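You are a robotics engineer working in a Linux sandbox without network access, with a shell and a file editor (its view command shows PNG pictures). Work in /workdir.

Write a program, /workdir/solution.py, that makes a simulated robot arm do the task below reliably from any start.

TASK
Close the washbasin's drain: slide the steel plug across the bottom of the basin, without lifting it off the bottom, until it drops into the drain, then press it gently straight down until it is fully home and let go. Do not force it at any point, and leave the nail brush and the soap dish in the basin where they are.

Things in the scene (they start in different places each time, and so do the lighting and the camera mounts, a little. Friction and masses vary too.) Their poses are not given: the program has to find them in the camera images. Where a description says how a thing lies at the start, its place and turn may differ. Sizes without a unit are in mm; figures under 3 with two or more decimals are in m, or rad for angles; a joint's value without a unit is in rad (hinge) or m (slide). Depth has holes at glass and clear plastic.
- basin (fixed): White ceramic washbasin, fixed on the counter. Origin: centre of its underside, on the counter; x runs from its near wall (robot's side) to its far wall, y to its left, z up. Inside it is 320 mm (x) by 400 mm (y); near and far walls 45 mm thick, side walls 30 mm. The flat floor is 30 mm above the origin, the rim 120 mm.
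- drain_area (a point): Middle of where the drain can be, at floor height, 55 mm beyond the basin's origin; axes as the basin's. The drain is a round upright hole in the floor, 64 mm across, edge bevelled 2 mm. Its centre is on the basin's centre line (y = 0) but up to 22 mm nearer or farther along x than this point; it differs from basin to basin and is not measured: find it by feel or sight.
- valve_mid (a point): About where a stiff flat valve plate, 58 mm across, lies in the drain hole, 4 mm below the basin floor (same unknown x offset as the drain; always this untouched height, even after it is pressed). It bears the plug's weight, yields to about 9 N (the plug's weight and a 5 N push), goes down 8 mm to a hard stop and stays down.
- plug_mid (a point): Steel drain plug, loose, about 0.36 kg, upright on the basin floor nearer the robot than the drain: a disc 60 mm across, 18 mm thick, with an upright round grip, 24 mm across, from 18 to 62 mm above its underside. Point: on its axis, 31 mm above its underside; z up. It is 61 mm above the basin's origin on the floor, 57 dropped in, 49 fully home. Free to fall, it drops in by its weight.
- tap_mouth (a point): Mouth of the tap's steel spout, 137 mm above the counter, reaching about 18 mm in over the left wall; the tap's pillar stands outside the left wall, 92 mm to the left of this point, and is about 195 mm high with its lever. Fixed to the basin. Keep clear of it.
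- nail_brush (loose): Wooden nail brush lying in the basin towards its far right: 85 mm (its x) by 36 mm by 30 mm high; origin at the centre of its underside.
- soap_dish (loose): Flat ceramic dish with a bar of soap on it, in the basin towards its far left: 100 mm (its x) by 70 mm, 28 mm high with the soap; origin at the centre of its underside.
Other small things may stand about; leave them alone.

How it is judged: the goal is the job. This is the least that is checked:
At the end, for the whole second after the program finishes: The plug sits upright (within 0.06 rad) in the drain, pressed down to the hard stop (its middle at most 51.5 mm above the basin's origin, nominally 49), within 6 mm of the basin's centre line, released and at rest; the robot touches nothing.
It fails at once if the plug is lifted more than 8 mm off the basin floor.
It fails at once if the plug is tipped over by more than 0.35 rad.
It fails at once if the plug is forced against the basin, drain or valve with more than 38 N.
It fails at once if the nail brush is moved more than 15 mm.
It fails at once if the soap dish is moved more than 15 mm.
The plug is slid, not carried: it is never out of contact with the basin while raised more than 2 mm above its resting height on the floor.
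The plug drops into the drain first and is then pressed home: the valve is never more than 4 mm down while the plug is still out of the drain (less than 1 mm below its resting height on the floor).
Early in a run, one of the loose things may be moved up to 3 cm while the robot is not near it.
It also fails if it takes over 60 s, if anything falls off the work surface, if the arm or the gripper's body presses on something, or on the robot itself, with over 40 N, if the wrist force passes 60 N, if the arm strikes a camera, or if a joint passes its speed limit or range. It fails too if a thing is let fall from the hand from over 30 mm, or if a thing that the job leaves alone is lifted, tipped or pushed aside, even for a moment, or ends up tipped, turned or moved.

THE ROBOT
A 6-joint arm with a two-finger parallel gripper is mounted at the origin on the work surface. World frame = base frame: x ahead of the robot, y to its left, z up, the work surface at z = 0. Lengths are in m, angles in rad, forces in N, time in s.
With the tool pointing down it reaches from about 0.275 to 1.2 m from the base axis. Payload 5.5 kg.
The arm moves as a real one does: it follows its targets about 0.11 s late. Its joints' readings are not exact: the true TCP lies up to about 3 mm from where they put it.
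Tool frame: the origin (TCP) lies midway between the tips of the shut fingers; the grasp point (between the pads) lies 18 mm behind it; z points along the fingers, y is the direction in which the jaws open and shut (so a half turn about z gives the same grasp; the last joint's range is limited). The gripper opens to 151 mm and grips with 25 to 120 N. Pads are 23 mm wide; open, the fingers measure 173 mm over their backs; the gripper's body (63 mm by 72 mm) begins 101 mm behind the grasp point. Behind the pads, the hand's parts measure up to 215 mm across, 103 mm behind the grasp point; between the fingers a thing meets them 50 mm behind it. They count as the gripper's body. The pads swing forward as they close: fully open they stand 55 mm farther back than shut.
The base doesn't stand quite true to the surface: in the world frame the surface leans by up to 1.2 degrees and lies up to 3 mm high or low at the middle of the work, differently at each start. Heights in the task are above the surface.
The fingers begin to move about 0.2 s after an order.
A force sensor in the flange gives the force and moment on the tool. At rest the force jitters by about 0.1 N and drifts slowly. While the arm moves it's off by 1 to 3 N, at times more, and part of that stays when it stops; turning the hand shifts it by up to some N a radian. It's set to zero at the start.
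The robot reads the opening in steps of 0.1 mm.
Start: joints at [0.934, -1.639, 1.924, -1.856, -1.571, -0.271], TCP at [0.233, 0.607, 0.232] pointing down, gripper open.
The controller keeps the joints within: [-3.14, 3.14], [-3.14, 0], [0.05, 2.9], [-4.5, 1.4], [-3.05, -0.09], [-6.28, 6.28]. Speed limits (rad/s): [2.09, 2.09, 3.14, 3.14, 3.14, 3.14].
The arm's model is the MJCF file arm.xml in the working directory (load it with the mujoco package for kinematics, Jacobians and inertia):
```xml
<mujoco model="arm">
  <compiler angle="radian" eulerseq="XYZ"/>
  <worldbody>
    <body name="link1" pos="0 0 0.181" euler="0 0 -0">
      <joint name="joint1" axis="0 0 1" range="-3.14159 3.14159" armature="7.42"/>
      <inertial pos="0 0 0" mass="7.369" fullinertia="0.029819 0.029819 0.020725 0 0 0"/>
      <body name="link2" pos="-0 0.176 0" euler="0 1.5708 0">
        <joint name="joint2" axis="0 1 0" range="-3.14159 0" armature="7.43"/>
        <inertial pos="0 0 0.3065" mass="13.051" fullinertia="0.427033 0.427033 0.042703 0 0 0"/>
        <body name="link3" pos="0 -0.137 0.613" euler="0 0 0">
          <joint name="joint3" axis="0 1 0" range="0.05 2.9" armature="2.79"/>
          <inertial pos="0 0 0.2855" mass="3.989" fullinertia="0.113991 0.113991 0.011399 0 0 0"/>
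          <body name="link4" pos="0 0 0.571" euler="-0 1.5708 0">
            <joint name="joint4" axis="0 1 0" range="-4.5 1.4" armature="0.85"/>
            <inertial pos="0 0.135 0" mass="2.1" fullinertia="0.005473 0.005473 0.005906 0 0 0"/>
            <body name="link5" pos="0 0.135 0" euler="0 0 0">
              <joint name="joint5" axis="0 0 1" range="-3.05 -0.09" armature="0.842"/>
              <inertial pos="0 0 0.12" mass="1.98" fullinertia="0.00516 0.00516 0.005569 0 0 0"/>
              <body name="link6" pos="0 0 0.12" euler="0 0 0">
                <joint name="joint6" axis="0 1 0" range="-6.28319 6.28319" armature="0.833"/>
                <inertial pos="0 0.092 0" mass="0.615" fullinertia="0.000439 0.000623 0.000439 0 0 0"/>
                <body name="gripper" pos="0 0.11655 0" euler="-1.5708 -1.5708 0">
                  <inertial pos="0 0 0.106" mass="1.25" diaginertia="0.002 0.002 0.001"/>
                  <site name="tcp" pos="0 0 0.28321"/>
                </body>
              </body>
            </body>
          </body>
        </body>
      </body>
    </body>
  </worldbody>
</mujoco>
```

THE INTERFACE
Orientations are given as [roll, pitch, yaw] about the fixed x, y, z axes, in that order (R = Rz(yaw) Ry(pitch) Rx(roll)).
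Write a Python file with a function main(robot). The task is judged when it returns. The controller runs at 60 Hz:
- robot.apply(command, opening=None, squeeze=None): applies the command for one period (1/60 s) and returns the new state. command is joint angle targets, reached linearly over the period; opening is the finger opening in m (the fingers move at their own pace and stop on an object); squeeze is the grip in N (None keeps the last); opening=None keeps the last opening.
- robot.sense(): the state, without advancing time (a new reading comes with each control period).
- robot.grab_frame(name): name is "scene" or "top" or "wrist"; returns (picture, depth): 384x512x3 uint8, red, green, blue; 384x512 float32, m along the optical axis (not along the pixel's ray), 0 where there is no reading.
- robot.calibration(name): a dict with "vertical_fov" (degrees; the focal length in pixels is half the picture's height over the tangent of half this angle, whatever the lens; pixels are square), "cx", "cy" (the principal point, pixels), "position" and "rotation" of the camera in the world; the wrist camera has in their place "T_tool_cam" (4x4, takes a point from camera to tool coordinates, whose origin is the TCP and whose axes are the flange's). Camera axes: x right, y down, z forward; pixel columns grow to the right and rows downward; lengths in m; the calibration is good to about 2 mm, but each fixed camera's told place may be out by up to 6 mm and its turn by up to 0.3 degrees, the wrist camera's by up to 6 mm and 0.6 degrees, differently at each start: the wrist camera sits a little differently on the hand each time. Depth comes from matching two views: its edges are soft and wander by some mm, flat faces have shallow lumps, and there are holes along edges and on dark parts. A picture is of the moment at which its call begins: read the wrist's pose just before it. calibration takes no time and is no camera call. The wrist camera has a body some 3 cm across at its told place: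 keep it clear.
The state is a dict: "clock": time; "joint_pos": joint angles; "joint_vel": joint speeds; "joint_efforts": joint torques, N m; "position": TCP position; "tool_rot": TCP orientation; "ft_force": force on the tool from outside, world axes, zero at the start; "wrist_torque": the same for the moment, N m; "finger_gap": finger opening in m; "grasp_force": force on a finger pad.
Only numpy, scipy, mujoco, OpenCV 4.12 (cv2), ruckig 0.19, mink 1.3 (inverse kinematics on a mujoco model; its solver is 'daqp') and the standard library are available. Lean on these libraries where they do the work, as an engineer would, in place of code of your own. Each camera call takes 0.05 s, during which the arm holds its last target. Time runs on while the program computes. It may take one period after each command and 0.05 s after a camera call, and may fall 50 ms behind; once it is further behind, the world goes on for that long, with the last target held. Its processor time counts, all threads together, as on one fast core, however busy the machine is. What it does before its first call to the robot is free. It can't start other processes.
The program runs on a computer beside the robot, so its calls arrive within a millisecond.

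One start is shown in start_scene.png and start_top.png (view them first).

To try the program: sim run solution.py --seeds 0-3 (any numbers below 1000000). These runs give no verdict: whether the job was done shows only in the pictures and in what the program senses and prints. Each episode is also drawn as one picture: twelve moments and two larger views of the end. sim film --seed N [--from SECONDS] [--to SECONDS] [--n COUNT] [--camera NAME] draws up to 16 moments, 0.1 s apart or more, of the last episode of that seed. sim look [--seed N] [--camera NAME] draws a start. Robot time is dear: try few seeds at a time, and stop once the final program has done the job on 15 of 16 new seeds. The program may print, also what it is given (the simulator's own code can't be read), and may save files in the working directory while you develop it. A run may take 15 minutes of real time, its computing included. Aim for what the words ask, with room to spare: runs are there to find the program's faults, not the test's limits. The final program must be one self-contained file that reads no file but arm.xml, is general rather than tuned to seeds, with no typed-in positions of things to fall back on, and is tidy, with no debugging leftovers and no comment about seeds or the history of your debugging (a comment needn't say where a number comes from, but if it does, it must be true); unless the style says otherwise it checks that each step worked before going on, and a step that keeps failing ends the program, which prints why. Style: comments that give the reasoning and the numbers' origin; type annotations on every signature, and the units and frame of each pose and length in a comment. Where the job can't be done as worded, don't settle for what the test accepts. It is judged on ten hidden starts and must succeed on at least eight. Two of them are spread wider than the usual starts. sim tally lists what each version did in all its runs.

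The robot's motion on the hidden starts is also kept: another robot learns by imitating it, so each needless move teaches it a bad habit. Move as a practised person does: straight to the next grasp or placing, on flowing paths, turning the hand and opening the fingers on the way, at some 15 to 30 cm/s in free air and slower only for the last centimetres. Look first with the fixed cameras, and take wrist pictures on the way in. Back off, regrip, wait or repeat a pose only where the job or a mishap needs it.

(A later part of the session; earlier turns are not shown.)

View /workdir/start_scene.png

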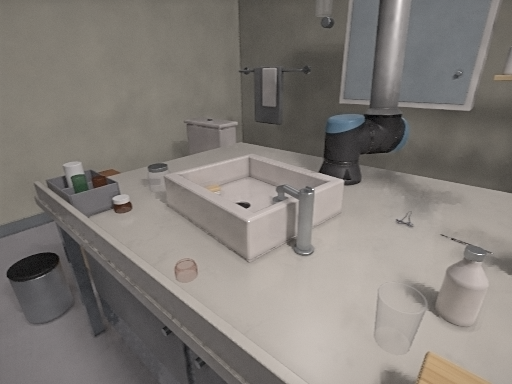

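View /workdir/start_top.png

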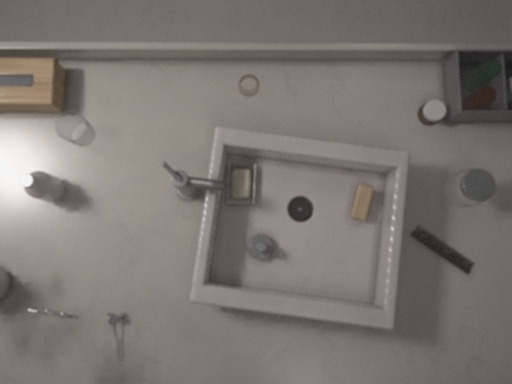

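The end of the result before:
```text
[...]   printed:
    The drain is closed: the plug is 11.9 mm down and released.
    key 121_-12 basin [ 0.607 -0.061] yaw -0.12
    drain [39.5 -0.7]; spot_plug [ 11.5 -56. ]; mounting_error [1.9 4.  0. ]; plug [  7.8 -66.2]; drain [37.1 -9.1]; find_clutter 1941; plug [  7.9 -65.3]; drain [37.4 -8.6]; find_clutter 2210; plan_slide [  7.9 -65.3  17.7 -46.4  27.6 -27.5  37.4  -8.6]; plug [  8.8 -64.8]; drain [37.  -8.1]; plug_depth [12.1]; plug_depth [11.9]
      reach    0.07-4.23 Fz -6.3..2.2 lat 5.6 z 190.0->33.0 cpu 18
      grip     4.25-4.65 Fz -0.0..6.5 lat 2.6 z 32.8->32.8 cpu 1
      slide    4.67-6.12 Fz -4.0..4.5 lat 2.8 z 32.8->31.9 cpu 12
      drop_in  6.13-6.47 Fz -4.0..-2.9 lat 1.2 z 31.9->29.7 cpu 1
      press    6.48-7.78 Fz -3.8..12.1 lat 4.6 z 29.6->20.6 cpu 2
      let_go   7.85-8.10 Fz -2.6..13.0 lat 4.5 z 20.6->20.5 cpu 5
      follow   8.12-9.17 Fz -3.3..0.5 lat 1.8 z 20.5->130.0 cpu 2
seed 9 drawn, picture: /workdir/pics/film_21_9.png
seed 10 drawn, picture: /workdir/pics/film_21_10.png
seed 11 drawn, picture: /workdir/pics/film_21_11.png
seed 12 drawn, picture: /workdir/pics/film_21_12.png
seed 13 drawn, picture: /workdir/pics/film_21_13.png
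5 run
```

```bash
cd /workdir; cat > audit.py <<'E'
import numpy as np, pickle, glob, sys, os, cv2, solution as S
from scipy.spatial.transform import Rotation as Ro
class R:
    def __init__(s,f,c): s.f=f;s.c=c
    def calibration(s,n): return s.c
    def grab_frame(s,n): return s.f
for fn in sorted(glob.glob('data/r_*'),key=os.path.getmtime)[-int(sys.argv[1]):]:
    D=pickle.load(open(fn,'rb')); B=D['B']
    sl=[s for s in D['log'] if s['tag']=='slide']; dr=[s for s in D['log'] if s['tag']=='drop_in']
    if not sl: print(fn,'NO SLIDE'); continue
    hang=np.median([((s['ft_force']-s['zero'])@B[:3,:3])[2] for s in dr[-15:]])
    F=np.array([((s['ft_force']-s['zero'])@B[:3,:3])[2] for s in sl if np.linalg.norm((s['position']-sl[-1]['position'])[:2])>.007])
    # clutter drift: compare raised pixels from the first top picture is not possible at the end, so only report plug data
    n,s,im,dp,c=D['pics'][-3]; cam=S.Camera(R((im,dp),c),'wrist'); g,P=cam.grab(); Tt=np.linalg.inv(B)@S.transform(s['position'],Ro.from_euler('xyz',s['tool_rot']))
    v=S.View(cam,g,P,Tt@c['T_tool_cam']); k=v.near(Tt[:2,3],.03)&(abs(v.height-.018)<.004); h=np.median(v.height[k])*1000
    n,s,im,dp,c=D['pics'][-1]; cam=S.Camera(R((im,dp),c),'wrist'); g,P=cam.grab(); Tt=np.linalg.inv(B)@S.transform(s['position'],Ro.from_euler('xyz',s['tool_rot']))
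    v=S.View(cam,g,P,Tt@c['T_tool_cam']); k=v.near(Tt[:2,3],.028)&(abs(v.height-.006)<.002); pl=S.fit_plane(np.c_[v.x[k],v.y[k],v.height[k]])
    allF=np.array([((s['ft_force']-s['zero'])@B[:3,:3]) for s in D['log'] if s['tag'] in('grip','slide','drop_in','press','let_go')])
    print(fn[7:-4].ljust(8),'floor load in slide %.1f..%.1f N'%(F.min()-hang,F.max()-hang),'disc top mid-slide %.1f'%h,'peak on plug %.1f N'%np.linalg.norm(allF-[0,0,hang],axis=1).max(),'final tilt %.3f'%np.hypot(*pl[:2]),'T %.1f'%D['log'][-1]['clock'])
E
python audit.py 14
inj(){ cat solution.py > dev.py; echo "$2" >> dev.py; cat harness.txt >> dev.py; sim run dev.py --seeds $1; }
inj 20 '
_sp=spot_plug
def spot_plug(v): return _sp(v)+[0.02,-0.024]
_ld=locate_drain
def locate_drain(v,e,d): return _ld(v,e,d)+([0.0025,0.0025] if v.camera.name=="wrist" else 0)
'
inj 21 '
_ld=locate_drain
def locate_drain(v,e,d): return _ld(v,e,d)+([-0.005,0.005] if v.camera.name=="wrist" else 0)
_ps=plan_slide
def plan_slide(s):
    s.clutter=np.vstack([s.clutter,(s.plug+s.drain)/2+[0,.012]]); return _ps(s)
'
inj 22 '
_lp=locate_plug; _n0=[0]
def locate_plug(v,e):
    _n0[0]+=1
    return _lp(v,e)+([0.02,0.0] if _n0[0]==1 else 0)
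'
inj 23 '
_gp=grasp_pose
def grasp_pose(s,u):
    g=_gp(s,u); g[5]=2.6; return g
'
```

View /workdir/pics/film_21_9.png

```text
114_36   floor load in slide 5.0..9.3 N disc top mid-slide 17.8 peak on plug 18.8 N final tilt 0.009 T 8.8
111_17   floor load in slide 4.5..9.6 N disc top mid-slide 17.9 peak on plug 19.3 N final tilt 0.009 T 9.2
121_-10  floor load in slide 4.9..9.8 N disc top mid-slide 17.9 peak on plug 20.0 N final tilt 0.006 T 10.4
100_-16  floor load in slide 3.7..10.3 N disc top mid-slide 18.0 peak on plug 17.8 N final tilt 0.011 T 9.4
103_-1   floor load in slide 4.4..8.4 N disc top mid-slide 18.1 peak on plug 18.6 N final tilt 0.006 T 9.5
101_0    floor load in slide 4.8..9.1 N disc top mid-slide 18.0 peak on plug 18.2 N final tilt 0.003 T 9.4
100_-5   floor load in slide 3.2..8.6 N disc top mid-slide 17.9 peak on plug 17.2 N final tilt 0.014 T 9.9
103_-11  floor load in slide 4.5..9.8 N disc top mid-slide 17.8 peak on plug 18.5 N final tilt 0.007 T 9.8
120_-12  floor load in slide 4.7..9.5 N disc top mid-slide 17.9 peak on plug 17.4 N final tilt 0.005 T 9.0
116_7    floor load in slide 4.2..9.5 N disc top mid-slide 18.0 peak on plug 17.7 N final tilt 0.009 T 8.8
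110_13   floor load in slide 5.3..9.7 N disc top mid-slide 17.9 peak on plug 18.4 N final tilt 0.011 T 8.8
108_-7   floor load in slide 4.8..10.3 N disc top mid-slide 17.9 peak on plug 17.5 N final tilt 0.009 T 10.2
125_-6   floor load in slide 5.2..10.2 N disc top mid-slide 18.1 peak on plug 17.0 N final tilt 0.008 T 10.0
121_-12  floor load in slide 3.9..7.8 N disc top mid-slide 18.0 peak on plug 16.8 N final tilt 0.014 T 9.2
seed 20: ran (12.17 s)
  peaks (forces smoothed over 0.04 s; joint_speed as a share of its limit): {'wrist_N': 13.82, 'joint_speed': 0.34}
  printed:
    The drain is closed: the plug is 12.0 mm down and released.
    key 114_-19 basin [ 0.571 -0.097] yaw 0.02
    drain [54.8 -4.1]; spot_plug [ -54.5 -158.3]; mounting_error [1.1 0.8 0. ]; plug [ -72.7 -140.6]; drain [58.4 -4. ]; find_clutter 1125; plug [ -70.9 -139.5]; drain [59. -3.]; find_clutter 709; plan_slide [ -70.9 -139.5  -27.6  -94.    15.7  -48.5   59.    -3. ]; plug [ 10.2 -53.4]; drain [58.9 -1.6]; plug_depth [12.]; plug_depth [12.]
      reach    0.07-4.53 Fz -5.5..2.2 lat 6.5 z 209.1->31.3 cpu 20
      grip     4.55-4.95 Fz -0.0..8.3 lat 2.5 z 31.1->31.2 cpu 1
      slide    4.97-7.80 Fz -4.1..5.8 lat 3.6 z 31.2->31.1 cpu 14
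      drop_in  7.82-8.13 Fz -2.3..0.3 lat 5.1 z 31.1->28.9 cpu 1
      press    8.15-9.42 Fz -2.3..13.4 lat 7.7 z 28.8->20.0 cpu 1
      let_go   9.48-9.73 Fz -1.3..14.0 lat 4.4 z 20.0->19.9 cpu 3
      follow   9.75-10.82 Fz -2.6..1.4 lat 1.4 z 19.9->130.1 cpu 1
seed 20 drawn, picture: /workdir/pics/film_22_20.png
1 run
seed 21: ran (15.27 s)
  peaks (forces smoothed over 0.04 s; joint_speed as a share of its limit): {'wrist_N': 13.2, 'joint_speed': 0.3}
  printed:
    The drain is closed: the plug is 11.9 mm down and released.
    key 115_-19 basin [ 0.58 -0.1 ] yaw -0.21
    drain [61.2 -2.6]; spot_plug [-96.3  71.6]; mounting_error [3.3 1.1 0. ]; plug [-102.5   61. ]; drain [ 53.3 -11.6]; find_clutter 1255; plug [-101.9   62.4]; drain [ 53.2 -10.7]; find_clutter 1988; plan_slide [-101.9   62.4  -75.8  -16.2  -15.6  -22.5   53.2  -10.7]; plug [-17.4 -14.4]; drain [53.8 -8.8]; plug_depth [11.9]; plug_depth [11.9]
      reach    0.07-3.73 Fz -6.5..2.2 lat 4.4 z 193.1->32.4 cpu 26
      grip     3.75-4.15 Fz -0.1..9.2 lat 2.7 z 32.2->32.3 cpu 1
      slide    4.17-7.03 Fz -0.6..6.1 lat 3.7 z 32.3->32.3 cpu 12
      drop_in  7.05-11.25 Fz -3.5..9.1 lat 7.5 z 32.3->29.4 cpu 2
      press    11.27-12.53 Fz -3.3..12.4 lat 4.1 z 29.3->20.4 cpu 1
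      let_go   12.60-12.85 Fz -2.2..12.8 lat 4.0 z 20.4->20.3 cpu 3
      follow   12.87-13.92 Fz -2.3..1.0 lat 1.6 z 20.3->130.0 cpu 2
seed 21 drawn, picture: /workdir/pics/film_23_21.png
1 run
seed 22: ran (11.25 s)
  peaks (forces smoothed over 0.04 s; joint_speed as a share of its limit): {'wrist_N': 13.77, 'joint_speed': 0.27}
  printed:
    Trying the grasp again: the plug moved too late to be followed.
    The drain is closed: the plug is 12.0 mm down and released.
    key 108_7 basin [0.544 0.038] yaw 0.08
    drain [53.5  1.4]; spot_plug [-12.1  54.8]; mounting_error [-1.3  1.4  0. ]; plug [10.5 52.5]; drain [58.  -1.6]; find_clutter 2238; plug [-9.9 54.1]; drain [57.5 -0.9]; find_clutter 2746; plug [-9.1 54. ]; drain [57.5 -0.6]; find_clutter 2694; plug [-9.3 53.9]; drain [57.3 -0.6]; find_clutter 2987; plan_slide [-9.3 53.9 12.9 35.7 35.1 17.5 57.3 -0.6]; plug [ 4.2 43.2]; drain [57.1 -0.1]; plug_depth [12.]; plug_depth [12.]
      reach    0.07-2.77 Fz -2.1..3.2 lat 5.8 z 199.2->132.6 cpu 25
      follow   2.83-3.53 Fz -6.8..-0.3 lat 3.6 z 114.0->130.0 cpu 14
      reach    3.55-4.73 Fz -3.3..2.2 lat 1.5 z 130.0->27.9 cpu 16
      grip     4.75-5.13 Fz -0.0..6.9 lat 1.5 z 27.6->27.5 cpu 1
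      slide    5.15-6.85 Fz -3.8..4.8 lat 2.3 z 27.6->26.9 cpu 15
      drop_in  6.87-7.23 Fz -3.7..-3.1 lat 0.9 z 26.9->24.4 cpu 1
      press    7.25-8.50 Fz -3.5..12.5 lat 4.5 z 24.3->15.5 cpu 2
      let_go   8.57-8.82 Fz -2.6..13.0 lat 4.8 z 15.5->15.4 cpu 4
      follow   8.83-9.90 Fz -2.5..1.6 lat 1.5 z 15.4->130.0 cpu 2
seed 22 drawn, picture: /workdir/pics/film_24_22.png
1 run
seed 23: ran (11.55 s)
  peaks (forces smoothed over 0.04 s; joint_speed as a share of its limit): {'wrist_N': 13.54, 'joint_speed': 0.37}
  printed:
    The drain is closed: the plug is 12.1 mm down and released.
    key 116_-9 basin [ 0.581 -0.05 ] yaw -0.19
    drain [63.6 -2.7]; spot_plug [-97.7 -92. ]; mounting_error [0.1 1.6 0. ]; plug [-93.9 -91.1]; drain [68.6 -5.7]; find_clutter 934; plug [-92.3 -91.3]; drain [67.8 -4.6]; find_clutter 1328; plan_slide [-92.3 -91.3 -38.9 -62.4  14.4 -33.5  67.8  -4.6]; plug [  4.7 -38.3]; drain [68.8 -1.6]; plug_depth [12.]; plug_depth [12.1]
      reach    0.07-4.03 Fz -6.2..3.1 lat 7.5 z 206.4->39.8 cpu 24
      grip     4.05-4.45 Fz -0.1..8.6 lat 2.7 z 39.6->39.5 cpu 1
      slide    4.47-7.23 Fz -5.5..6.5 lat 3.9 z 39.6->38.6 cpu 15
      drop_in  7.25-7.55 Fz -5.0..-4.3 lat 1.0 z 38.6->36.6 cpu 1
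      press    7.57-8.83 Fz -4.7..12.0 lat 4.1 z 36.5->27.6 cpu 1
      let_go   8.90-9.15 Fz -3.2..12.2 lat 4.4 z 27.6->27.4 cpu 5
      follow   9.17-10.20 Fz -3.1..0.6 lat 1.4 z 27.4->130.1 cpu 1
seed 23 drawn, picture: /workdir/pics/film_25_23.png
1 run
```

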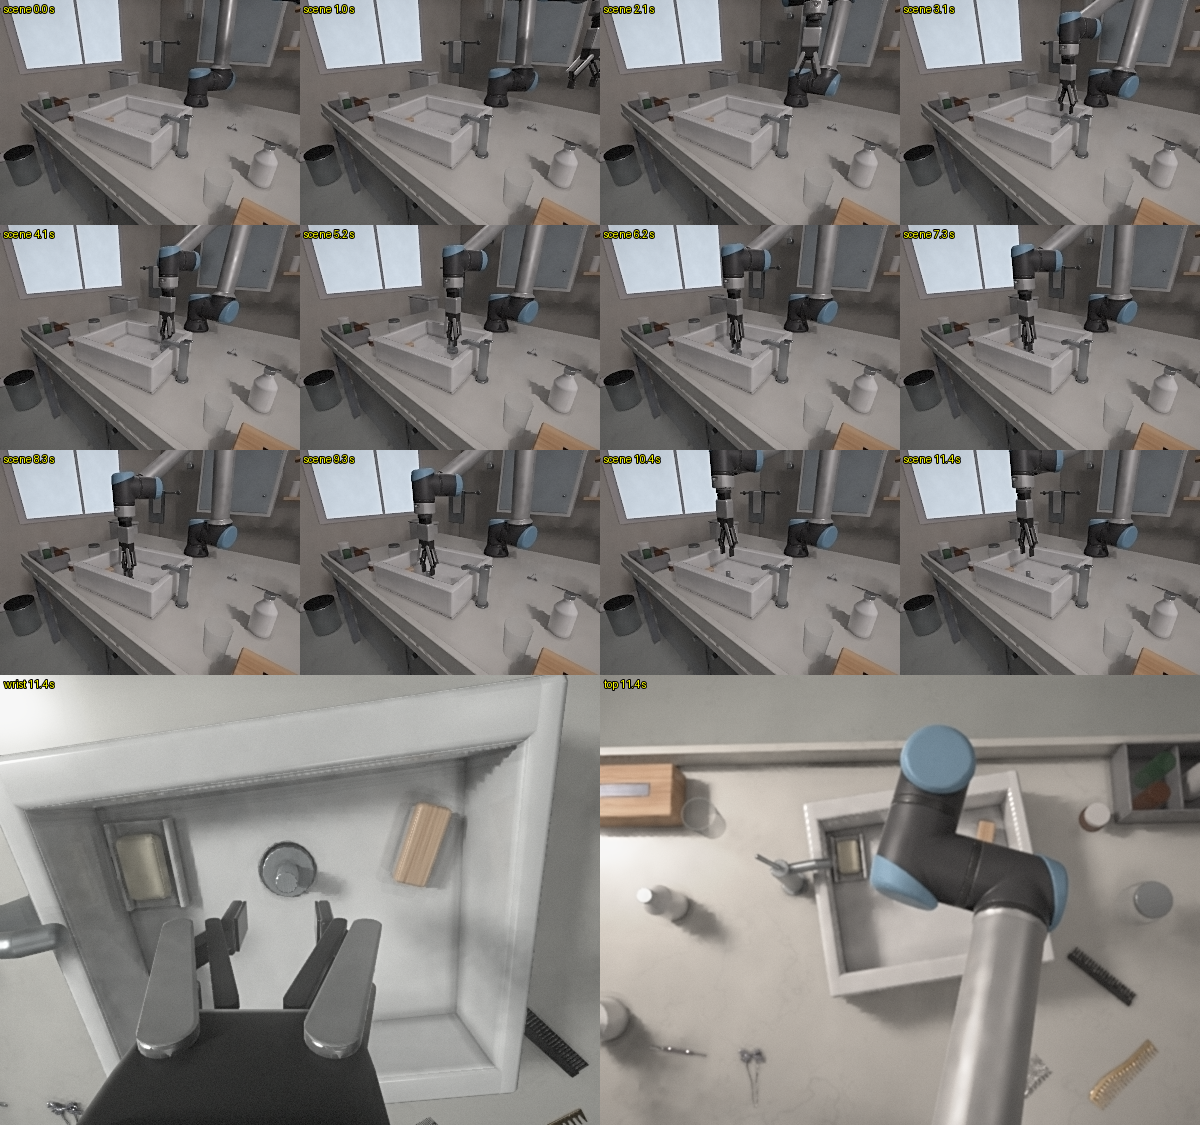

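```bash
cd /workdir; cat solution.py; awk 'length>100{print FILENAME": "FNR}' solution.py
```

```text
"""Close the washbasin's drain: grip the plug, slide it to the drain, press it home, let go.

The top camera finds the basin, the plug and the drain. The wrist camera refines them on the
way in, and sees plug and drain in one picture during the slide, so that its mounting error and
the arm's own cancel. Heights in contact come from the force sensor, not from the cameras.

Units are m, rad, N and s. Unless a comment says otherwise, all is in the FLOOR frame: its origin
is the middle of the basin's floor and its axes are the basin's (x away from the robot, y left,
z up). A pose is [x, y, z, roll, pitch, yaw] of the TCP in that frame, with the angles counted
from "fingers straight down, wrist camera towards +x". A name a_from_b is a 4x4 transform that
takes points from frame b to frame a.
"""
from collections import deque
from contextlib import suppress
from dataclasses import dataclass
from typing import Any, Sequence

import cv2
import mink
import mujoco
import numpy as np
import ruckig
from scipy.interpolate import BPoly, CubicSpline
from scipy.optimize import least_squares
from scipy.spatial.transform import Rotation

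Array = np.ndarray

# The robot, from its description.
PERIOD = 1 / 60                          # s
CAMERA_LEAD = 0.025                      # s: a camera call freezes the target for 0.05 s; leading
                                         # it by half of that keeps the arm's speed nearly even
ARM_LAG = 0.11                           # s
PAD_HALF_WIDTH = 0.0115                  # m, along tool x
FINGERS_DOWN = Rotation.from_euler("x", np.pi)

# The things, from the task's description; all in m.
FLOOR_HEIGHT, RIM_HEIGHT = 0.030, 0.120  # above the counter
WALL_HEIGHT = RIM_HEIGHT - FLOOR_HEIGHT  # above the floor
BASIN_HALF_INSIDE = np.array([0.160, 0.200])  # x, y
DRAIN_AREA = np.array([0.055, 0.0])      # middle of where the drain can be; only centres a search
DRAIN_SPREAD = 0.022                     # along x, either way
DRAIN_RADIUS = 0.032
VALVE_DEPTH, HOME_DEPTH = 0.004, 0.012   # plug's underside below the floor: dropped in, and home
DISC_RADIUS, DISC_HEIGHT = 0.030, 0.018
GRIP_WIDTH = 0.024

DRAIN_DOUBT = 0.025       # m: covers the told errors of both cameras and the arm, added up

# The grasp.
GRASP_HEIGHT = 0.034      # m, TCP above the floor: the tips pass over the brush and the dish
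OPENING = 0.050           # m: 13 mm to spare on each side of the grip, and the hand stays slim
NEARLY_SHUT = 0.028       # m: 2 mm to spare on each side of the grip
SQUEEZE = 40.0            # N: ample for a 0.36 kg plug and the press
HAND_HALF_SIZE = np.array([0.021, 0.054])  # m, tool x and y, near rim level (from wrist depth)

# Wrist pictures on the way in, m short of the grasp: the first early enough to follow a plug
# that has been moved, the last close for accuracy, while the tips are still above the grip.
FIRST_LOOK, LAST_LOOK = 0.17, 0.075

# Pushes, N, down along the floor's normal and on top of the plug's 3.5 N weight. The valve
# yields to a 5 N push, and 38 N on the plug counts as forcing it.
SLIDE_PUSH = 2.5          # keeps the plug down despite the sensor's error, yet spares the valve
SEAT_PUSH = 4.5           # enough for the bevel to steer the plug, still short of the valve's 5 N
PRESS_PUSHES = (11.0, 18.0)  # the second is used only if the first does not bring it home
# The arm yields about 1 mm to 15 N (measured), so this gain settles a force error at 6 per
# second, which the arm's lag still allows without ringing.
COMPLIANCE = 0.0004       # m/s per N


class Failure(Exception):
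    """A step did not work; the message says why."""


# ------------------------------------------------------------------------------------- geometry

def transform(position: Array, rotation: Rotation) -> Array:
    """4x4 transform of a child frame from its position (m) and rotation in the parent frame."""
    matrix = np.eye(4)
    matrix[:3, :3], matrix[:3, 3] = rotation.as_matrix(), position
    return matrix


def fit_plane(points: Array) -> Array:
    """(a, b, c) of z = a x + b y + c through N x 3 points (m, their frame), shedding outliers."""
    if len(points) < 50:
        raise Failure("too little depth data to fit a surface")
    design = np.c_[points[:, :2], np.ones(len(points))]
    keep = np.ones(len(points), bool)
    for _ in range(5):
        plane = np.linalg.lstsq(design[keep], points[keep, 2], rcond=None)[0]
        error = points[:, 2] - design @ plane
        keep = np.abs(error) < 2.5 * error[keep].std()
    return plane


def blobs(mask: Array) -> list[Array]:
    """Masks of the largest few connected parts of a pixel mask, specks dropped, largest first."""
    mask = cv2.medianBlur(mask.astype(np.uint8), 3)
    _, labels, stats, _ = cv2.connectedComponentsWithStats(mask)
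    return [labels == 1 + index for index in np.argsort(-stats[1:, cv2.CC_STAT_AREA])[:6]]


def grown(mask: Array, pixels: int) -> Array:
    """A pixel mask widened by the given number of pixels."""
    disc = cv2.getStructuringElement(cv2.MORPH_ELLIPSE, (2 * pixels + 1, 2 * pixels + 1))
    return cv2.dilate(mask.astype(np.uint8), disc) > 0


# --------------------------------------------------------------------------------------- seeing

class Camera:
    """One of the robot's cameras, as a pinhole."""

    def __init__(self, robot: Any, name: str) -> None:
        self.robot, self.name = robot, name
        self.told = robot.calibration(name)
        focal = 192 / np.tan(np.radians(self.told["vertical_fov"]) / 2)  # pixels
        cx, cy = self.told["cx"], self.told["cy"]
        self.matrix = np.array([[focal, 0, cx], [0, focal, cy], [0, 0, 1]])
        rows, columns = np.mgrid[:384, :512].astype(np.float32)
        self.rays = np.dstack([(columns - cx) / focal, (rows - cy) / focal, np.ones_like(rows)])

    def grab(self) -> tuple[Array, Array]:
        """A grey picture and each pixel's point (m, camera frame; NaN where there is no depth)."""
        picture, depth = self.robot.grab_frame(self.name)
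        points = self.rays * np.where(depth > 0, depth, np.nan)[..., None]
        return cv2.cvtColor(picture, cv2.COLOR_RGB2GRAY), points.astype(np.float32)


class View:
    """A picture of the basin's inside. Heights are taken from the floor as seen in the same
    picture, which frees them of the camera's mounting error."""

    def __init__(self, camera: Camera, grey: Array, points: Array, floor_from_camera: Array) -> None:
        """points: m, camera frame, one for each pixel."""
        self.camera, self.grey, self.floor_from_camera = camera, grey, floor_from_camera
        self.x, self.y, z = cv2.split(cv2.transform(points, floor_from_camera[:3]))  # m
        # 15 mm off the walls, whose soft depth edges would pass for things on the floor.
        reach = BASIN_HALF_INSIDE - 0.015
        self.inside = (np.abs(self.x) < reach[0]) & (np.abs(self.y) < reach[1])
        floor = self.inside & (np.abs(z) < 0.02)
        self.plane = fit_plane(np.column_stack([part[floor][::20] for part in (self.x, self.y, z)]))
        self.height = z - self.floor_level(self.x, self.y)  # m above the floor

    def floor_level(self, x: Array, y: Array) -> Array:
        """z (m) at which this picture shows the floor at x, y (m)."""
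        slope_x, slope_y, level = map(float, self.plane)
        return slope_x * x + slope_y * y + level

    def near(self, centre: Array, radius: float) -> Array:
        """Mask of the pixels within radius (m) of the upright line through centre (x, y; m)."""
        return (self.x - float(centre[0])) ** 2 + (self.y - float(centre[1])) ** 2 < radius ** 2

    def places(self, mask: Array) -> Array:
        """N x 2 places (x, y; m) of the pixels in a mask that have depth."""
        mask = mask & np.isfinite(self.x)
        return np.c_[self.x[mask], self.y[mask]]

    def image_from_level(self, height: float) -> Array:
        """Homography from (x, y; m) on the level `height` (m) above the floor to pixels."""
        level = np.array([[1, 0, 0], [0, 1, 0], self.plane + [0, 0, height], [0, 0, 1]])
        return self.camera.matrix @ np.linalg.inv(self.floor_from_camera)[:3] @ level


def find_basin(points: Array, eye: Array) -> Array:
    """world_from_floor, from the top camera's points and its own position (m, world frame)."""
    sample = points[::4, ::4].reshape(-1, 3)
    counter = fit_plane(sample[np.abs(sample[:, 2]) < 0.03])
    height = points[..., 2] - points[..., :2] @ counter[:2] - counter[2]  # m above the counter
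    eye_height = eye[2] - eye[:2] @ counter[:2] - counter[2]
    # The rim fences the inside off from whatever stands next to the basin. Followed back along
    # their rays to the rim's level, the inside's pixels fill the basin's opening.
    sunken = (height > FLOOR_HEIGHT / 2) & (height < RIM_HEIGHT - 0.020)
    for blob in blobs(sunken):
        blob &= sunken
        share = (eye_height - RIM_HEIGHT) / (eye_height - height[blob])
        opening = eye[:2] + (points[blob, :2] - eye[:2]) * share[:, None]
        centre, size, degrees = cv2.minAreaRect(opening.astype(np.float32))
        if np.abs(np.sort(size) - 2 * BASIN_HALF_INSIDE).max() < 0.025:
            break
    else:
        raise Failure("the top camera shows no hollow of the basin's size")
    # The basin's x runs along its shorter side, away from the robot.
    yaw = np.radians(degrees) + (np.pi / 2 if size[0] > size[1] else 0)
    ahead = np.array([np.cos(yaw), np.sin(yaw), 0])
    ahead *= np.sign(ahead[:2] @ centre)
    up = np.array([-counter[0], -counter[1], 1])
    rotation = Rotation.align_vectors([up, ahead], [[0, 0, 1], [1, 0, 0]], weights=[np.inf, 1])[0]
    return transform(np.r_[centre, counter @ np.r_[centre, 1] + FLOOR_HEIGHT], rotation)


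def spot_plug(view: View) -> Array:
    """The plug's rough place (x, y; m), anywhere on the floor: only its grip (62 mm) stands well
    above the brush and the dish (30 mm) yet below the rim and the tap."""
    high = grown(view.height > WALL_HEIGHT - 0.010, 4)  # with their soft edges
    grips = blobs(view.inside & (view.height > 0.040) & ~high)
    if not grips or grips[0].sum() < 20:  # the grip's top covers some 80 pixels
        raise Failure("the top camera shows no plug on the basin's floor")
    # Depth edges wander, so the whole disc gives a better middle than the slim grip.
    plug = view.near(view.places(grips[0]).mean(axis=0), DISC_RADIUS + 0.008)
    return view.places(plug & (view.height > DISC_HEIGHT / 2)).mean(axis=0).astype(float)


def find_tall_things(view: View) -> Array:
    """N x 2 places (x, y; m) that the hand must keep clear of: the walls and the tap."""
    corners = BASIN_HALF_INSIDE * [[1, 1], [1, -1], [-1, -1], [-1, 1]]
    walls = np.linspace(corners, np.roll(corners, 1, axis=0), 80).reshape(-1, 2)
    tap = view.places(view.near(np.zeros(2), 0.3) & (view.height > WALL_HEIGHT + 0.012))
    return np.vstack([walls, tap[::3]])


def locate_plug(view: View, expected: Array) -> Array:
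    """The plug's axis (x, y; m) from its disc's outline in wrist depth; in the colour picture
    steel and shadow look alike. Works in the hand too, where only half the outline shows."""
    # Wide enough for the top camera's error plus a plug that has since been moved by 3 cm.
    tops = blobs(view.near(expected, 0.075) & (np.abs(view.height - DISC_HEIGHT) < 0.003))
    if not tops:
        raise Failure("the wrist camera shows no plug")
    disc = (view.height > DISC_HEIGHT / 2) & (view.height < DISC_HEIGHT + 0.006)
    floor = view.height <= DISC_HEIGHT / 2
    # The pixels on both sides of the step, so that the edge lies midway between them.
    rows, columns = np.nonzero(grown(tops[0], 4) & (disc & grown(floor, 1) | floor & grown(disc, 1)))
    if len(rows) < 60:
        raise Failure("the wrist camera shows too little of the plug's outline")
    # The step is seen at half height on the camera's side and at full height on the other.
    level_from_image = np.linalg.inv(view.image_from_level(0.75 * DISC_HEIGHT))
    outline = cv2.perspectiveTransform(np.c_[columns, rows][None].astype(float), level_from_image)[0]

    def misfit(centre: Array) -> Array:
        """Each outline point's distance (m) from the disc's edge, were it at centre (x, y; m)."""
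        return np.linalg.norm(outline - centre, axis=1) - DISC_RADIUS

    centre = view.places(tops[0]).mean(axis=0).astype(float)
    for tolerance in (0.005, 0.001):  # m: first get near, then disregard stray points
        centre = least_squares(misfit, centre, loss="cauchy", f_scale=tolerance, x_scale=0.01).x
    if np.median(np.abs(misfit(centre))) > 0.002:
        raise Failure("what the wrist camera shows is not the plug's round disc")
    return centre


def locate_drain(view: View, expected: Array, doubt: float) -> Array:
    """The drain's centre (x, y; m), sought within doubt (m) of expected along each axis. The plug,
    the fingers or the picture's edge may hide part of it."""
    cell = 0.001  # m for each pixel of the floor as redrawn from straight above
    radius = round((DRAIN_RADIUS + 0.010) / cell)  # the hole and a band of white floor round it
    half = radius + round(doubt / cell)
    corner = expected - half * cell
    level_from_patch = np.array([[cell, 0, corner[0]], [0, cell, corner[1]], [0, 0, 1]])
    bare = ~grown(view.height > DISC_HEIGHT / 2, 2)
    grey, seen = cv2.split(cv2.warpPerspective(
        np.dstack([view.grey, bare]).astype(np.float32),
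        view.image_from_level(-VALVE_DEPTH) @ level_from_patch, (2 * half + 1,) * 2,
        flags=cv2.INTER_LINEAR | cv2.WARP_INVERSE_MAP))
    seen = (seen > 0.99).astype(np.float32)
    offsets = np.dstack(np.meshgrid(*[np.arange(-radius, radius + 1) * cell] * 2))  # m
    distance = np.linalg.norm(offsets, axis=2)
    hole, whole = distance < DRAIN_RADIUS, distance < radius * cell

    def total(values: Array, region: Array) -> Array:
        """Sums of the seen values over a region, for each place of the region in the patch."""
        return cv2.matchTemplate(values * seen, region.astype(np.float32), cv2.TM_CCORR)

    # Normalised correlation with a dark disc, over the seen pixels only.
    count, hole_count = total(seen, whole) + 1, total(seen, hole) + 0.5
    mean, hole_mean = total(grey, whole) / count, total(grey, hole) / hole_count
    variance = np.maximum(total(grey ** 2, whole) / count - mean ** 2, 1.0)
    band_count = np.maximum(count - hole_count, 1.0)
    score = (mean - hole_mean) * np.sqrt(np.maximum(hole_count, 0) / band_count / variance)
    score[(hole_count < 0.25 * hole.sum()) | (band_count < 0.25 * (whole & ~hole).sum())] = 0
    _, best, _, (i, j) = cv2.minMaxLoc(score)
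    if best < 0.75:
        raise Failure(f"the {view.camera.name} camera shows no drain")
    centre = corner + (np.array([i, j]) + radius) * cell
    # Light on the bevel shifts the dark outline by a millimetre or so. The bright stud in the
    # middle of the valve does not suffer from that, so it has the last word where it shows.
< truncated lines 277-476 >
...              # N x 2 places of the walls and the tap
    clutter: Array            # N x 2 places covered by the brush and the dish
    floor: float = 0.0        # z of the floor at the plug, as last seen


def survey(robot: Any) -> tuple[Array, Scene]:
    """world_from_floor and the basin's contents, from the top camera."""
    camera = Camera(robot, "top")
    world_from_camera = transform(camera.told["position"],
                                  Rotation.from_euler("xyz", camera.told["rotation"]))
    for tries_left in (2, 1, 0):  # depth noise is new in each picture
        try:
            grey, points = camera.grab()
            world_from_floor = find_basin(cv2.transform(points, world_from_camera[:3]),
                                          world_from_camera[:3, 3])
            view = View(camera, grey, points, np.linalg.inv(world_from_floor) @ world_from_camera)
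            drain = locate_drain(view, DRAIN_AREA, DRAIN_SPREAD + 0.015)
            # The dish's tray is too low for this camera: clutter is left to the wrist's.
            return world_from_floor, Scene(spot_plug(view), drain, find_tall_things(view),
                                           np.empty((0, 2)))
        except Failure:
            if not tries_left:
                raise


def grasp_pose(scene: Scene, usual_yaw: float) -> Array:
    """The pose that grips the plug, turned from usual_yaw (rad) only as far as it takes to keep
    clear of the walls and the tap, and to have the drain ahead of the wrist camera."""
    dx, dy = scene.drain - scene.plug
    heading = usual_yaw + np.angle(complex(dx, dy) * np.exp(-1j * usual_yaw))
    # Further round than 80 degrees, the hand hides the drain.
    yaws = np.append(heading + np.radians(np.arange(-80, 81, 2)), usual_yaw)
    yaws = yaws[np.abs(yaws - heading) < np.radians(81)]
    x, y = (scene.tall - scene.plug).T[:, :, None]
    cos, sin = np.cos(yaws), np.sin(yaws)
    clearance = np.maximum(np.abs(x * cos + y * sin) - HAND_HALF_SIZE[0],
                           np.abs(y * cos - x * sin) - HAND_HALF_SIZE[1]).min(axis=0)  # m
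    # In order of weight: 20 mm of clearance, the drain within 30 degrees, the least turn.
    cost = (-np.minimum(clearance, 0.020)
            + 0.004 * np.maximum(np.abs(yaws - heading) - np.radians(30), 0)
            + 0.001 * np.abs(yaws - usual_yaw))
    return np.r_[scene.plug, scene.floor + GRASP_HEIGHT, 0, 0, yaws[np.argmin(cost)]]


def raised(pose: Array, height: float) -> Array:
    """The same pose, higher by height (m)."""
    return pose + [0, 0, height, 0, 0, 0]


def refine(scene: Scene, view: View) -> float:
    """Update the scene from a wrist view; returns how far (m) the plug was from where expected."""
    plug = locate_plug(view, scene.plug)
    with suppress(Failure):  # a far drain may be out of this picture; the slide looks again
        scene.drain = locate_drain(view, scene.drain, DRAIN_DOUBT)
    surprise, scene.plug = float(np.linalg.norm(plug - scene.plug)), plug
    scene.clutter = np.vstack([scene.clutter, find_clutter(view, plug)])
    scene.floor = float(view.floor_level(*plug))
    return surprise


def reach(hand: Hand, scene: Scene) -> None:
    """Swoop down around the plug's grip in one stroke, correcting the aim from wrist pictures."""
    start = hand.target
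    if np.linalg.norm(start[:2] - scene.plug) > 0.1:
        # From afar: stay above the tap (165 mm above the floor) until some 4 cm from the plug.
        goal = grasp_pose(scene, 0.0)
        lead_in = goal + 0.3 * (start - goal)
        lead_in[2] = goal[2] + 0.20
        controls = [start, lead_in, raised(goal, 0.20), raised(goal, 0.11), goal]
    else:
        goal = grasp_pose(scene, start[5])
        controls = [start, raised(goal, 0.10), raised(goal, 0.08), raised(goal, 0.05), goal]
    # The last three controls are in line, so the fingers come down straight round the grip.
    stroke = Stroke(hand.time, controls, 0.28, 0.4)
    next_look: float | None = FIRST_LOOK
    while hand.time < stroke.end:
        time = hand.time + PERIOD
        if next_look is not None and stroke.remaining(time) < next_look:
            last = next_look <= LAST_LOOK
            hand.step(stroke.pose(time + CAMERA_LEAD))
            try:
                surprise = refine(scene, hand.look())
            except Failure:
                if last:
                    raise
                next_look = max(next_look - 0.05, LAST_LOOK)  # the hand may hide the plug for now
                continue
            if last and surprise > (OPENING - GRIP_WIDTH) / 2:
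                raise Failure("the plug moved too late to be followed")
            next_look = None if last else LAST_LOOK
            goal = grasp_pose(scene, goal[5])
            stroke.retarget(hand.time, goal)
            hand.tare()
            continue
        # The fingers reach further as they close, so they wait until the hand has left the
        # things round its start. They go on closing as they come down round the grip.
        opening = None
        if stroke.length - stroke.remaining(time) > 0.03:
            opening = np.interp(stroke.end - time, [0.0, 0.35], [NEARLY_SHUT, OPENING])
        hand.step(stroke.pose(time), opening)
        if next_look is None and hand.force()[2] > 8.0:  # N, well above the sensor's error
            raise Failure("the fingers met something on the way down")


def yielding(hand: Hand, push: float) -> float:
    """The z (m) to command next so that the hand's downward push settles at the given N."""
    return hand.target[2] + COMPLIANCE * (hand.force()[2] - push) * PERIOD


def grip(hand: Hand) -> None:
    """Close on the plug's grip, slowly, since the pads swing down as they close."""
    begin, pose = hand.time, hand.target.copy()
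    while hand.state["grasp_force"] < 0.9 * SQUEEZE:
        elapsed = hand.time - begin
        if elapsed > 2.0:
            raise Failure("the fingers found nothing to squeeze")
        if hand.state["grasp_force"] > 1.0:
            pose[2] = yielding(hand, SLIDE_PUSH)
        elif hand.state["finger_gap"] > NEARLY_SHUT - 0.001:
            hand.tare()  # the last chance: the hand is at rest and still touches nothing
        hand.step(pose, max(NEARLY_SHUT - 0.04 * elapsed, 0.0))  # 4 cm/s
    if abs(hand.state["finger_gap"] - GRIP_WIDTH) > 0.005:
        raise Failure(f"the fingers stopped {1000 * hand.state['finger_gap']:.0f} mm apart, "
                      "which is not the plug's grip")


def let_go(hand: Hand) -> None:
    """Take the push off, open the fingers and rise straight out of the basin."""
    pose = hand.target.copy()
    begin = hand.time
    while hand.state["finger_gap"] < GRIP_WIDTH + 0.006:
        if hand.time - begin > 1.5:
            raise Failure("the fingers do not open")
        if hand.force()[2] > SLIDE_PUSH:
            pose[2] = yielding(hand, SLIDE_PUSH)
        hand.step(pose, OPENING)
    clear = pose.copy()
    clear[2] = max(WALL_HEIGHT + 0.04, pose[2] + 0.02)  # tips 4 cm above the rim
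    hand.follow(Stroke(hand.time, [pose, clear], 0.25, 0.7))


def take_plug(hand: Hand, scene: Scene) -> None:
    """Reach for the plug and grip it; after a mishap, back off and try again."""
    for tries_left in (2, 1, 0):
        try:
            reach(hand, scene)
            grip(hand)
            return
        except Failure as failure:
            if not tries_left:
                raise
            print(f"Trying the grasp again: {failure}.")
            let_go(hand)


def plan_slide(scene: Scene) -> Array:
    """4 x 2 Bezier controls (x, y; m) from the plug to the drain: the straight way if it is free,
    else the shortest curve that keeps 15 mm clear of the brush, the dish and the walls."""
    cell = 0.002  # m for each pixel of the floor's map
    size = np.ceil(2 * BASIN_HALF_INSIDE / cell).astype(int)

    def cells(places: Array) -> tuple[Array, ...]:
        """Indices into the map of places (x, y; m)."""
        indices = np.clip(((places + BASIN_HALF_INSIDE) / cell).astype(int), 0, size - 1)
        return tuple(np.moveaxis(indices, -1, 0))

    free = np.ones(size, np.uint8)
    free[cells(scene.clutter)] = 0
    to_clutter = cell * cv2.distanceTransform(free, cv2.DIST_L2, cv2.DIST_MASK_PRECISE)

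    chord = scene.drain - scene.plug
    sideways = np.array([-chord[1], chord[0]]) / np.linalg.norm(chord)
    bends = np.linspace(-0.2, 0.2, 21)  # m
    along, first, second = (grid.reshape(-1, 1) for grid in np.meshgrid([1 / 3, 0], bends, bends))
    controls = np.array(np.broadcast_arrays(
        scene.plug, scene.plug + along * chord + first * sideways,
        scene.drain - along * chord + second * sideways, scene.drain))
    ways = BPoly(controls[:, None], [0, 1])(np.linspace(0, 1, 40))  # point, candidate, x and y
    # The hand reaches some 2 cm further towards a wall than the plug does.
    to_wall = (BASIN_HALF_INSIDE - np.abs(ways)).min(axis=2) - 0.02
    gaps = np.minimum(to_clutter[cells(ways)], to_wall) - DISC_RADIUS
    # Where an end of the way is tighter than 15 mm, ask for that end's gap, widening from there.
    wanted = np.minimum.reduce([gaps[end] - cell + 0.2 * np.linalg.norm(ways - ways[end], axis=2)
                                for end in (0, -1)]).clip(max=0.015)
    shortfall = (wanted - gaps).max(axis=0).clip(min=0)
    length = np.linalg.norm(np.diff(ways, axis=0), axis=2).sum(axis=0)
    best = np.argmin(length + 30 * shortfall + 0.001 * (along[:, 0] == 0))  # ties: even pacing
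    if gaps[:, best].min() < min(0.002, gaps[0, best] - 2 * cell):
        raise Failure("the plug cannot reach the drain without touching something")
    return controls[:, best]


def slide(hand: Hand, scene: Scene) -> float:
    """Slide the plug over the drain under a light push. Returns the TCP's z (m) for the plug
    standing on the floor beside the drain."""
    start = hand.target
    controls = [start] + [np.r_[place, start[2:]] for place in plan_slide(scene)[1:]]
    # Slow enough for the force loop to follow the floor's residual slope (some 0.3 degrees).
    stroke = Stroke(hand.time, controls, 0.09, 0.15)
    looked, on_floor = False, hand.position[2]
    while hand.time < stroke.end:
        time = hand.time + PERIOD
        # The last moment at which the plug leaves the whole drain in view, if it ever does.
        look_now = not looked and stroke.remaining(time) < DISC_RADIUS + DRAIN_RADIUS
        pose = stroke.pose(time + (CAMERA_LEAD if look_now else 0))
        pose[2] = yielding(hand, SLIDE_PUSH)
        hand.step(pose)
        if look_now:
            looked, tcp = True, hand.position[:2]
            view = hand.look()
            try:
                in_hand = locate_plug(view, tcp) - tcp
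                scene.drain = locate_drain(view, scene.drain, DRAIN_DOUBT)
                stroke.retarget(hand.time, np.r_[scene.drain - in_hand, start[2:]])
            except Failure as failure:
                print(f"Going by the earlier pictures and by feel: {failure}.")
        if stroke.remaining(time) > 0.015:  # further on, the plug may begin to sink
            on_floor = hand.position[2]
        if np.linalg.norm(hand.force(4)[:2]) > 15.0:  # friction alone is some 3 N
            raise Failure("something blocks the plug's way")
        if hand.state["finger_gap"] < GRIP_WIDTH - 0.006:
            raise Failure("the plug slipped out of the fingers")
    return on_floor


def lower(hand: Hand, speed: float, push: float) -> Array:
    """The next pose of a descent at up to speed (m/s) that slows to a stop as the push nears the
    given N. It gives way to sideways force, so the bevel and the hole's wall can steer the plug."""
    force, pose = hand.force(), hand.target.copy()
    # Full speed from 4 N short of the limit; beyond the limit, back off at the usual gain.
    spare = push - force[2]
    pose[2] -= PERIOD * (speed * min(spare / 4.0, 1.0) if spare > 0 else COMPLIANCE * spare)
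    sideways = np.linalg.norm(force[:2])
    if sideways > 1.5:  # N: less may be the sensor's error
        pose[:2] += PERIOD * 2 * COMPLIANCE * (sideways - 1.5) * force[:2] / sideways
    return pose


def drop_in(hand: Hand, on_floor: float) -> None:
    """Let the plug sink onto the valve; on_floor is the TCP's z (m) with the plug on the floor.
    If the floor still bears it, feel for the hole along a spiral."""
    begin, angle, offset = hand.time, 0.0, np.zeros(2)
    while (depth := on_floor - hand.position[2]) < VALVE_DEPTH - 0.001:
        borne = hand.force(4)[2] > 0.0 and depth < 0.0008
        pose = lower(hand, 0.002 if borne else 0.008, SEAT_PUSH)
        if borne and hand.time - begin > 0.6:
            # Turns 4 mm apart, as the bevel catches within 4 mm; 15 mm/s along the spiral.
            angle += 0.015 * PERIOD / max(np.linalg.norm(offset), 0.002)
            previous, offset = offset, 0.004 * angle / (2 * np.pi) * np.array([np.cos(angle),
                                                                               np.sin(angle)])
            pose[:2] = hand.target[:2] + offset - previous
        if np.linalg.norm(offset) > 0.012 or hand.time - begin > 15.0:
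            raise Failure("the plug does not drop into the drain")
        hand.step(pose)


def press(hand: Hand, scene: Scene, on_floor: float) -> None:
    """Press the plug straight down to the hard stop; on_floor is as for drop_in (m)."""
    for push in PRESS_PUSHES:
        begin = hand.time
        while hand.force(6)[2] < push - 1.0 and hand.time - begin < 5.0:
            # The arm's lag turns speed into force at the stop (1.6 N for each mm/s), so the last
            # millimetre is taken slowly.
            to_go = hand.target[2] - (on_floor - HOME_DEPTH)
            hand.step(lower(hand, np.interp(to_go, [0.0005, 0.0025], [0.003, 0.012]), push))
        depth = plug_depth(hand.look(), scene.drain)
        if depth > HOME_DEPTH - 0.001:
            return
    raise Failure(f"the plug stops {1000 * (HOME_DEPTH - depth):.1f} mm short of home "
                  f"under {push:.0f} N, and must not be forced")


def main(robot: Any) -> None:
    """Do the job, or say why it could not be done."""
    cv2.setNumThreads(1)  # all threads' time counts against the control period
    kinematics = Kinematics()
    try:
        world_from_floor, scene = survey(robot)
        hand = Hand(robot, kinematics, world_from_floor)
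        try:
            take_plug(hand, scene)
            on_floor = slide(hand, scene)
            drop_in(hand, on_floor)
            press(hand, scene, on_floor)
        finally:
            let_go(hand)
        depth = plug_depth(hand.look(), scene.drain)
        if depth < HOME_DEPTH - 0.001:
            raise Failure(f"after letting go the plug is only {1000 * depth:.1f} mm down")
        print(f"The drain is closed: the plug is {1000 * depth:.1f} mm down and released.")
    except Failure as failure:
        print(f"Stopped: {failure}.")
solution.py: 135
solution.py: 223
solution.py: 228
```

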